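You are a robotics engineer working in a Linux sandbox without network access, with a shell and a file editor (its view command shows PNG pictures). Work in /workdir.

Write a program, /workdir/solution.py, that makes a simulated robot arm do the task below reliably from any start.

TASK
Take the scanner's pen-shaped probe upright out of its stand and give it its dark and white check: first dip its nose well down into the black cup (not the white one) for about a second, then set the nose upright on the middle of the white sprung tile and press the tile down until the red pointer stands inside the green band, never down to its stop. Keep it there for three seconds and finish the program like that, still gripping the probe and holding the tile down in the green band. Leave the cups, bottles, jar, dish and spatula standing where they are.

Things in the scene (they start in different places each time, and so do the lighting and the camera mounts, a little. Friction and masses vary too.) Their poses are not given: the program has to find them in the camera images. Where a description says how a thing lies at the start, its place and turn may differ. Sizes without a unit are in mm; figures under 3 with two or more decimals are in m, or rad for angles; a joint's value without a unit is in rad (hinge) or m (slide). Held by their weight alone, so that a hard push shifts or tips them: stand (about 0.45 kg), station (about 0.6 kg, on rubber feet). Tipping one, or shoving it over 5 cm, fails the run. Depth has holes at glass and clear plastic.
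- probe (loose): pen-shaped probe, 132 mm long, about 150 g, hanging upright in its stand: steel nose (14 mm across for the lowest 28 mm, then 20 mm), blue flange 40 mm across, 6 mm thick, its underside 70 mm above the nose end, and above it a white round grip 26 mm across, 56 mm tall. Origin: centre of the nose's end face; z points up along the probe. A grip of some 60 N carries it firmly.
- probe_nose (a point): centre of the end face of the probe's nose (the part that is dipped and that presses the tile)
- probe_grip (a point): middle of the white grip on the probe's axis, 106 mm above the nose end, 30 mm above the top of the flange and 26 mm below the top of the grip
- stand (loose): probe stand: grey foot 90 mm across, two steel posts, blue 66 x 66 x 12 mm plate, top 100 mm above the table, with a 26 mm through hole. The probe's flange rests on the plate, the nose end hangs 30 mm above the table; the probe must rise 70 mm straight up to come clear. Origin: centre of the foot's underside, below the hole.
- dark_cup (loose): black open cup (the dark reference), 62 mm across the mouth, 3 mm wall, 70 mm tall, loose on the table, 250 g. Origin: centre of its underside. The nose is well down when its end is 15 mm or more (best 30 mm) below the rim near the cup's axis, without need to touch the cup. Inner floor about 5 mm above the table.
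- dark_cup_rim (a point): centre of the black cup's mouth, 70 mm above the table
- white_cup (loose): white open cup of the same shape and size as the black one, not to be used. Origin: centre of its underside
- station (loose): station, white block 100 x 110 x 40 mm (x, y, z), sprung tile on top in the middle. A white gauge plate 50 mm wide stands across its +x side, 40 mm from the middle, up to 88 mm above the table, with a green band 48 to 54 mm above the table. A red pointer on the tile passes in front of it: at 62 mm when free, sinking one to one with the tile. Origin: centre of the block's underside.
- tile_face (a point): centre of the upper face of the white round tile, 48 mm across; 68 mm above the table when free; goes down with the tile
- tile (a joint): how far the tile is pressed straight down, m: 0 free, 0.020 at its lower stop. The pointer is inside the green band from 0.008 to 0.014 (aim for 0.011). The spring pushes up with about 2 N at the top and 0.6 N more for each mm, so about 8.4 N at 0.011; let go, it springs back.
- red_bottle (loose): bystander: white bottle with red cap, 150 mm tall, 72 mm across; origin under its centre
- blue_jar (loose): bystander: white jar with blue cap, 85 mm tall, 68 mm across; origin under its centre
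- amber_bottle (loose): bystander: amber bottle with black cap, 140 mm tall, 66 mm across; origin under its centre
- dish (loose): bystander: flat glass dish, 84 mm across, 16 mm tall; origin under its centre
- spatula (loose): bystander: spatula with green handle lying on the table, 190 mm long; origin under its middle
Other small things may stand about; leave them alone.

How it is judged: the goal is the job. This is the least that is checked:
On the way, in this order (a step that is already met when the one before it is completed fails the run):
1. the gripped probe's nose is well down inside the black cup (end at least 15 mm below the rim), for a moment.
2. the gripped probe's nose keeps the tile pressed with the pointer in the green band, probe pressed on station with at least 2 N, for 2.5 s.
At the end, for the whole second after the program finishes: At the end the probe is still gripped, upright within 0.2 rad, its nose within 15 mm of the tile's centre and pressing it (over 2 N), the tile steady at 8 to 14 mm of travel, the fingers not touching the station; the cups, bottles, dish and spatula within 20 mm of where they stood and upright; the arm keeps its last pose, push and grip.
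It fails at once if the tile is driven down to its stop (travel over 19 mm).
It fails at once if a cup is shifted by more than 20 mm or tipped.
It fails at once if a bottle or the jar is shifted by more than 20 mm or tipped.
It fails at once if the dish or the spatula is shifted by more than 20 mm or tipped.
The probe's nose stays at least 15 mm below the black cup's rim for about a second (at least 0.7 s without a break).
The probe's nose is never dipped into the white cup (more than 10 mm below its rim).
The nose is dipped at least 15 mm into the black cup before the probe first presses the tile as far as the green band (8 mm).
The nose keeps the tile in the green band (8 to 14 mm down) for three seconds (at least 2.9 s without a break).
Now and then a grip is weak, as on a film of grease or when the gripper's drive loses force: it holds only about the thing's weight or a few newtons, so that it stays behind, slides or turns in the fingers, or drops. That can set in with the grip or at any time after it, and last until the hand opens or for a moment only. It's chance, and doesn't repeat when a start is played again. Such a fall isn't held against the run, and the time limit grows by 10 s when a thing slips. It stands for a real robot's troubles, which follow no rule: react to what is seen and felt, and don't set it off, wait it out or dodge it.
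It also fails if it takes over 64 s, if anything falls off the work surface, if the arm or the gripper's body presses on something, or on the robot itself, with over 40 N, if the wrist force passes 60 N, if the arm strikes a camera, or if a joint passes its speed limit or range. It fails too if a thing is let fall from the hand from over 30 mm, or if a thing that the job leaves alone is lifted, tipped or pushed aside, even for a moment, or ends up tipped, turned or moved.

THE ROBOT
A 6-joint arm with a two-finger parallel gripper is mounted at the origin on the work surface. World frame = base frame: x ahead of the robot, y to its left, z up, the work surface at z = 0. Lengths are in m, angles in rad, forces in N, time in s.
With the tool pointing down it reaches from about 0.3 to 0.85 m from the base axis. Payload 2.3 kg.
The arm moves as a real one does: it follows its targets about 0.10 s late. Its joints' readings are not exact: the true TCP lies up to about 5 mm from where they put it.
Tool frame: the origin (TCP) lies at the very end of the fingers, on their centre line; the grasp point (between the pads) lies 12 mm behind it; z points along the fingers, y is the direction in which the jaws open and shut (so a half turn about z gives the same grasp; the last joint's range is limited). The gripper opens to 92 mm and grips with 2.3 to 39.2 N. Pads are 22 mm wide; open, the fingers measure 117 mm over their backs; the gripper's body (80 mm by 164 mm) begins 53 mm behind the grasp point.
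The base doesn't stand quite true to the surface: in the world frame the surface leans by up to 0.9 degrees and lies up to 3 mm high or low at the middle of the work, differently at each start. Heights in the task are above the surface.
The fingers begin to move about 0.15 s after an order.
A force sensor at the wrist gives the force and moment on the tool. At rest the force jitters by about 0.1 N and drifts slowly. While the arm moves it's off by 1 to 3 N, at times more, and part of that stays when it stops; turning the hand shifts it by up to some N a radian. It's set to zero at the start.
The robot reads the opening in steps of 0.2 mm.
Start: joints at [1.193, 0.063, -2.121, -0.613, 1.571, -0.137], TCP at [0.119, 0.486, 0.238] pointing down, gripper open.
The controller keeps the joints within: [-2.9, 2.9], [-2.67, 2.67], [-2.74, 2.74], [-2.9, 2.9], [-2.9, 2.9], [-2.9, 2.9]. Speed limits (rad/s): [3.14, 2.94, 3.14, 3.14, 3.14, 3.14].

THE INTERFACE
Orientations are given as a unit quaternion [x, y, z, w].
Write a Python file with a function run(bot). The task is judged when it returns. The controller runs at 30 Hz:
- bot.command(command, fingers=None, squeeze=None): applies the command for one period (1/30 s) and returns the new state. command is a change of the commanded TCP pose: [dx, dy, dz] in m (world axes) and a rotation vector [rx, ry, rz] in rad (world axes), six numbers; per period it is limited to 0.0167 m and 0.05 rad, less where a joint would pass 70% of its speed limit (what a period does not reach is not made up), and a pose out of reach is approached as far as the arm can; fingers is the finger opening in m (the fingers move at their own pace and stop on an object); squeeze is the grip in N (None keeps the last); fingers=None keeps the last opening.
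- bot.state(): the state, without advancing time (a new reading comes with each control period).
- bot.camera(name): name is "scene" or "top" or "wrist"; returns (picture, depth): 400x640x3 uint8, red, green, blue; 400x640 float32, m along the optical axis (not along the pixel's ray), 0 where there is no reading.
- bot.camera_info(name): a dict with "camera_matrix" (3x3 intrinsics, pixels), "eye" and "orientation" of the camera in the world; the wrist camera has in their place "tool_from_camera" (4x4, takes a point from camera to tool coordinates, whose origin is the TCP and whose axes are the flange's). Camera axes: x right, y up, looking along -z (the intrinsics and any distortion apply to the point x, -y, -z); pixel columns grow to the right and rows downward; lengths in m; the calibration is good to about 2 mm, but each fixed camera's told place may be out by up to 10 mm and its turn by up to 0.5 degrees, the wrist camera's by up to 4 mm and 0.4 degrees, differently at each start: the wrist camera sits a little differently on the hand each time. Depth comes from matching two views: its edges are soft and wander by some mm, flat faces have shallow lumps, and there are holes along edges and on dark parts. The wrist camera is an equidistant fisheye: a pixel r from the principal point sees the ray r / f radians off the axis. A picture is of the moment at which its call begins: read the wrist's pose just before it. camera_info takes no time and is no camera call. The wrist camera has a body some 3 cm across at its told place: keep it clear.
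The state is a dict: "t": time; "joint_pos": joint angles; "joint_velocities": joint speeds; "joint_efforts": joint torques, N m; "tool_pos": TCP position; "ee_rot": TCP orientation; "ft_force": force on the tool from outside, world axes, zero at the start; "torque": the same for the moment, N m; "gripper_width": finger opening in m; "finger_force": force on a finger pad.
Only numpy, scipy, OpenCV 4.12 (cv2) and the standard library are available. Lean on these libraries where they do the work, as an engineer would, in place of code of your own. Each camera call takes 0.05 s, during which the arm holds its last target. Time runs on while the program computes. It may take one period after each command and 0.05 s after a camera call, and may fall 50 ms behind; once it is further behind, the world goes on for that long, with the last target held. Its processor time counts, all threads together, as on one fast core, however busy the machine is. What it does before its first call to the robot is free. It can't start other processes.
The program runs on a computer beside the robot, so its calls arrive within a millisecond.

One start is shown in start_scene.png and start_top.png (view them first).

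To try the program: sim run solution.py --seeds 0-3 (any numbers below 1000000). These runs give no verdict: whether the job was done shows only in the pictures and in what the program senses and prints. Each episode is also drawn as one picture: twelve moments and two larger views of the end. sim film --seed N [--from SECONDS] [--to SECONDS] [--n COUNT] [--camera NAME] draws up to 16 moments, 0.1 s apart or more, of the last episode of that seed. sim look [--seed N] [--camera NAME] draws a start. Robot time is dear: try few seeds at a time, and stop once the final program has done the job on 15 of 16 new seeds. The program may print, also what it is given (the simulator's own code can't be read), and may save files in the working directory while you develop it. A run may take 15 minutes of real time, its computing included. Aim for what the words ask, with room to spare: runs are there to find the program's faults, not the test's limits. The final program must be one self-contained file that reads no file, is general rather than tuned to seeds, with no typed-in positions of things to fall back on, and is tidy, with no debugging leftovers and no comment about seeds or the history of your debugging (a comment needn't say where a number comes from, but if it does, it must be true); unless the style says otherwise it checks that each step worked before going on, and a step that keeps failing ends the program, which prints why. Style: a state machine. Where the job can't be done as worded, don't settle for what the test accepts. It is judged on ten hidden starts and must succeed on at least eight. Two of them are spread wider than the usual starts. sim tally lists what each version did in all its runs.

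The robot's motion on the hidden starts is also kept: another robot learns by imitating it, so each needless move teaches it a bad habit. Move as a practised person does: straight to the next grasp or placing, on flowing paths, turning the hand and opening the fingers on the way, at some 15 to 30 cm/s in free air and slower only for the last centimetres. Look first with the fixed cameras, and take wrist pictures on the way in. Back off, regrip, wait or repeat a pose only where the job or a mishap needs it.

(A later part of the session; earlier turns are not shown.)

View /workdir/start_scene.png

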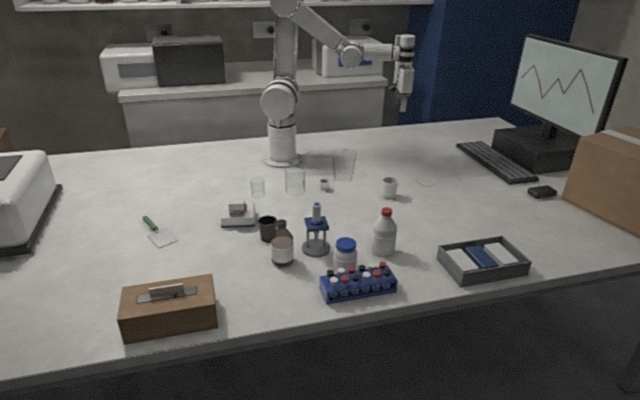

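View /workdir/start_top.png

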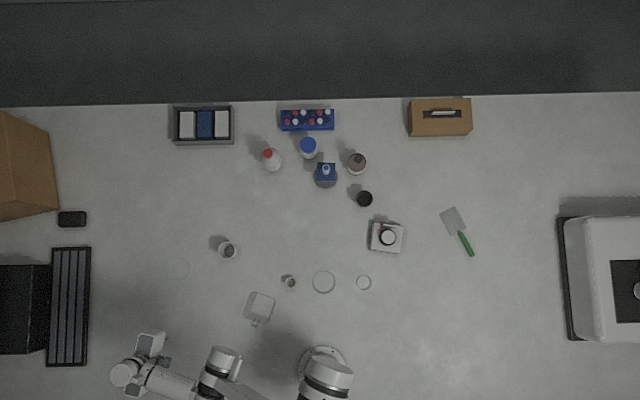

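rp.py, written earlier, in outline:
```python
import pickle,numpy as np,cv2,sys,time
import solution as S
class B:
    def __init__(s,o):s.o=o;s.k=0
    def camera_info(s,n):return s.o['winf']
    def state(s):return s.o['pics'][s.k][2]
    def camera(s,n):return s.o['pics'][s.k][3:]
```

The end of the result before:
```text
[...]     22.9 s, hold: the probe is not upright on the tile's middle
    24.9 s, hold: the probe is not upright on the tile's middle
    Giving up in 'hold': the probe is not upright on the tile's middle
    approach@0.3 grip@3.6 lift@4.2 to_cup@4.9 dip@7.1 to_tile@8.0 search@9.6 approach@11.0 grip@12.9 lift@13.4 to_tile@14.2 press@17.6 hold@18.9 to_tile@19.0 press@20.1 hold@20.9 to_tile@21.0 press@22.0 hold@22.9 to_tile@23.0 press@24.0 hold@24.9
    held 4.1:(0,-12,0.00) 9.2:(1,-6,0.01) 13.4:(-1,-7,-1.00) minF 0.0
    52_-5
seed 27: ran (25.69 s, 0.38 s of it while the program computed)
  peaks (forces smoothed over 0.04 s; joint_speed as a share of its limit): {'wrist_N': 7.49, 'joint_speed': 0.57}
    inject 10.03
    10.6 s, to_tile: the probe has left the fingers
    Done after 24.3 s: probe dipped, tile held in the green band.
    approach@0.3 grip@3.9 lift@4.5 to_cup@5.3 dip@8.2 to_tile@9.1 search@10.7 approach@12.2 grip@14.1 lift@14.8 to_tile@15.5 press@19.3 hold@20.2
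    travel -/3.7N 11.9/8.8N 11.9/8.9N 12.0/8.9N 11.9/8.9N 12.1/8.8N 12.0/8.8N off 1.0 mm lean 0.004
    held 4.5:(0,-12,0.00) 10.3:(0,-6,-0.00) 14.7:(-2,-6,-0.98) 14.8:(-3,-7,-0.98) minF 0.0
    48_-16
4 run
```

```bash
cd /workdir; python rp.py 42_-25 55_-1 | cut -c1-150; python - <<'E'
import cv2,numpy as np,glob
cv2.imwrite('t.png',np.vstack([cv2.imread(glob.glob(f'pics/film_*_{k}.png')[0])[675:] for k in(24,25,26)]))
from rp import *
o=pickle.load(open('d/r_52_-5.pk','rb'));print(o['tile'])
for i,l in enumerate(o['log']):
    s=l[2]
    if 13<s['t']<19 and i%8==0:
        h=l[3] and S.Probe(*l[3]).moved(S.Rotation.from_quat(s['ee_rot']).as_matrix(),s['tool_pos'])
        print(l[0],round(s['t'],1),s['joint_pos'],h and (h.nose,h.axis),s['ft_force'])
E
```

View /workdir/t.png

```text
42_-25 Probe(grip=array([0.524, 0.11 , 0.019]), axis=array([ 0.802, -0.584, -0.124])) cup [0.405 0.205 0.073] tile [ 0.636 -0.146  0.069] stand [ 0.41
0 [ 0.517  0.115  0.019 -0.629  0.85 ] -0.022 [-0.079  0.804 -1.524  0.012  1.975  0.385] [np.float64(0.0), np.float64(0.15)]
0 [ 0.518  0.114  0.018 -0.629  0.68 ] -0.027 [-0.057  0.73  -1.701 -0.263  1.918  0.464] [np.float64(0.08), np.float64(0.15)]
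0 [ 0.519  0.113  0.016 -0.629  0.51 ] -0.002 [-0.031  0.686 -1.853 -0.536  1.849  0.537] [np.float64(0.15), np.float64(0.08)]
0 [ 0.521  0.112  0.015 -0.629  0.34 ] -0.008 [ 0.     0.675 -1.983 -0.809  1.769  0.602] [np.float64(0.15), np.float64(0.38)]
0 [ 0.523  0.111  0.013 -0.629  0.17 ] 0.007 [ 0.037  0.698 -2.089 -1.082  1.676  0.659] [inf, np.float64(91.11)]
0 [ 0.524  0.11   0.011 -0.629  0.   ] 0.004 [ 0.078  0.757 -2.169 -1.355  1.571  0.708] [inf, np.float64(124.91)]
1 [ 0.517  0.115  0.019  2.512 -0.85 ] -0.056 [-0.079  0.804 -1.524  0.012  1.975 -2.756] [np.float64(0.0), np.float64(0.15)]
1 [ 0.518  0.114  0.018  2.512 -0.68 ] -0.027 [-0.057  0.73  -1.701 -0.263  1.918 -2.677] [np.float64(0.0), np.float64(0.15)]
1 [ 0.519  0.113  0.016  2.512 -0.51 ] -0.029 [-0.031  0.686 -1.853 -0.536  1.849 -2.605] [np.float64(0.08), np.float64(0.08)]
1 [ 0.521  0.112  0.015  2.512 -0.34 ] -0.014 [ 0.     0.675 -1.983 -0.809  1.769 -2.539] [np.float64(0.15), np.float64(0.38)]
1 [ 0.523  0.111  0.013  2.512 -0.17 ] -0.003 [ 0.037  0.698 -2.089 -1.082  1.676 -2.482] [np.float64(0.45), inf]
1 [ 0.524  0.11   0.011  2.512 -0.   ] 0.006 [ 0.078  0.757 -2.169 -1.355  1.571 -2.434] [np.float64(0.9), inf]
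55_-1 Probe(grip=array([ 0.49, -0.07,  0.02]), axis=array([ 0.542,  0.83 , -0.133])) cup [ 0.522 -0.165  0.073] tile [0.564 0.249 0.07 ] stand [ 0.555
-1 [ 0.485 -0.078  0.019 -2.15  -0.85 ] -0.087 [-0.012  0.713 -1.923 -0.517  0.884  2.338] [np.float64(0.0), np.float64(0.0)]
-1 [ 0.486 -0.076  0.018 -2.15  -0.68 ] -0.073 [-0.051  0.687 -2.033 -0.762  0.997  2.214] [np.float64(0.0), np.float64(0.0)]
-1 [ 0.486 -0.075  0.016 -2.15  -0.51 ] -0.06 [-0.098  0.678 -2.122 -0.975  1.123  2.11 ] [np.float64(0.0), np.float64(0.0)]
-1 [ 0.488 -0.074  0.015 -2.15  -0.34 ] -0.048 [-0.152  0.683 -2.195 -1.162  1.262  2.02 ] [np.float64(0.08), np.float64(0.3)]
-1 [ 0.489 -0.072  0.013 -2.15  -0.17 ] -0.037 [-0.214  0.701 -2.255 -1.325  1.412  1.941] [np.float64(0.08), np.float64(0.3)]
-1 [ 0.49  -0.07   0.011 -2.15  -0.   ] -0.028 [-0.281  0.734 -2.303 -1.467  1.571  1.869] [np.float64(0.08), np.float64(120.83)]
0 [ 0.485 -0.078  0.019  0.992  0.85 ] -0.065 [-0.012  0.713 -1.923 -0.517  0.884 -0.804] [np.float64(0.0), np.float64(0.0)]
0 [ 0.486 -0.076  0.018  0.992  0.68 ] -0.059 [-0.051  0.687 -2.033 -0.762  0.997 -0.927] [np.float64(0.0), np.float64(0.0)]
0 [ 0.486 -0.075  0.016  0.992  0.51 ] -0.045 [-0.098  0.678 -2.122 -0.975  1.123 -1.031] [np.float64(0.0), np.float64(0.0)]
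0 [ 0.488 -0.074  0.015  0.992  0.34 ] -0.037 [-0.152  0.683 -2.195 -1.162  1.262 -1.121] [np.float64(0.08), np.float64(0.3)]
0 [ 0.489 -0.072  0.013  0.992  0.17 ] -0.031 [-0.214  0.701 -2.255 -1.325  1.412 -1.201] [np.float64(123.64), np.float64(94.82)]
0 [ 0.49  -0.07   0.011  0.992  0.   ] -0.027 [-0.281  0.734 -2.303 -1.467  1.571 -1.272] [inf, np.float64(120.83)]
[ 0.515 -0.343  0.07 ]
grip 13.2 [-0.053  0.739 -2.316 -1.473  1.742 -1.646] None [0.288 0.826 0.354]
lift 13.6 [-0.053  0.74  -2.316 -1.474  1.742 -1.646] (array([0.486, 0.176, 0.028]), array([ 0.021, -0.993, -0.116])) [-0.516  0.761  1.926]
lift 13.8 [-0.054  0.693 -2.321 -1.427  1.742 -1.646] (array([0.486, 0.176, 0.04 ]), array([ 0.02 , -0.993, -0.116])) [ 0.214 -0.243 -1.582]
to_tile 14.2 [-0.054  0.473 -2.327 -1.218  1.742 -1.646] (array([0.486, 0.176, 0.101]), array([ 0.02 , -0.993, -0.116])) [ 0.342  1.913 -0.045]
to_tile 14.4 [-0.054  0.323 -2.302 -1.043  1.742 -1.646] (array([0.485, 0.176, 0.146]), array([ 0.02 , -0.993, -0.116])) [-1.886 -0.504  0.623]
to_tile 14.7 [-0.054  0.189 -2.256 -0.862  1.742 -1.646] (array([0.485, 0.176, 0.191]), array([ 0.02 , -0.993, -0.116])) [-0.814  0.395 -0.12 ]
to_tile 15.0 [-0.054  0.061 -2.174 -0.657  1.735 -1.643] (array([0.486, 0.175, 0.245]), array([ 0.018, -0.994, -0.109])) [ 0.661 -0.244 -1.452]
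to_tile 15.3 [-0.06   0.001 -2.112 -0.547  1.619 -1.597] (array([0.493, 0.147, 0.266]), array([-0.034, -0.999,  0.007])) [-0.133 -0.892 -0.741]
to_tile 15.6 [-0.071  0.016 -2.086 -0.525  1.408 -1.512] (array([0.504, 0.093, 0.249]), array([-0.126, -0.968,  0.217])) [ 0.581 -1.939  1.179]
to_tile 15.9 [-0.092  0.077 -2.036 -0.478  1.156 -1.405] (array([0.517, 0.021, 0.224]), array([-0.216, -0.863,  0.458])) [-1.086  0.466 -1.412]
to_tile 16.1 [-0.119  0.157 -1.961 -0.383  0.947 -1.293] (array([ 0.525, -0.046,  0.205]), array([-0.259, -0.721,  0.642])) [ 0.029 -1.031 -1.424]
to_tile 16.4 [-0.16   0.255 -1.845 -0.217  0.754 -1.153] (array([ 0.529, -0.116,  0.189]), array([-0.26 , -0.55 ,  0.794])) [ 0.739 -1.827 -0.503]
to_tile 16.7 [-0.225  0.408 -1.61   0.148  0.553 -0.901] (array([ 0.526, -0.2  ,  0.174]), array([-0.202, -0.327,  0.923])) [-2.636 -1.267 -2.672]
to_tile 17.1 [-0.292  0.636 -1.21   0.696  0.429 -0.558] (array([ 0.521, -0.271,  0.165]), array([-0.109, -0.144,  0.984])) [-1.02   0.341  2.051]
to_tile 17.4 [-0.346  0.94  -0.792  1.097  0.381 -0.292] (array([ 0.525, -0.322,  0.119]), array([-0.038, -0.045,  0.998])) [ 0.353 -1.524 -0.409]
press 17.7 [-0.347  0.961 -0.85   1.032  0.377 -0.279] (array([ 0.521, -0.322,  0.089]), array([-0.034, -0.041,  0.999])) [-0.762 -1.565 -0.381]
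press 17.9 [-0.353  0.96  -0.883  0.998  0.371 -0.285] (array([ 0.517, -0.325,  0.079]), array([-0.031, -0.042,  0.999])) [-0.966 -0.732 -0.915]
press 18.2 [-0.353  0.968 -0.889  0.982  0.371 -0.285] (array([ 0.518, -0.325,  0.073]), array([-0.033, -0.041,  0.999])) [-1.415 -1.33  -0.935]
press 18.5 [-0.353  0.974 -0.898  0.968  0.371 -0.285] (array([ 0.518, -0.325,  0.066]), array([-0.032, -0.042,  0.999])) [-1.851 -0.687  4.784]
press 18.8 [-0.353  0.978 -0.902  0.96   0.37  -0.285] (array([ 0.518, -0.325,  0.062]), array([-0.032, -0.042,  0.999])) [-1.153 -0.757  6.894]
```

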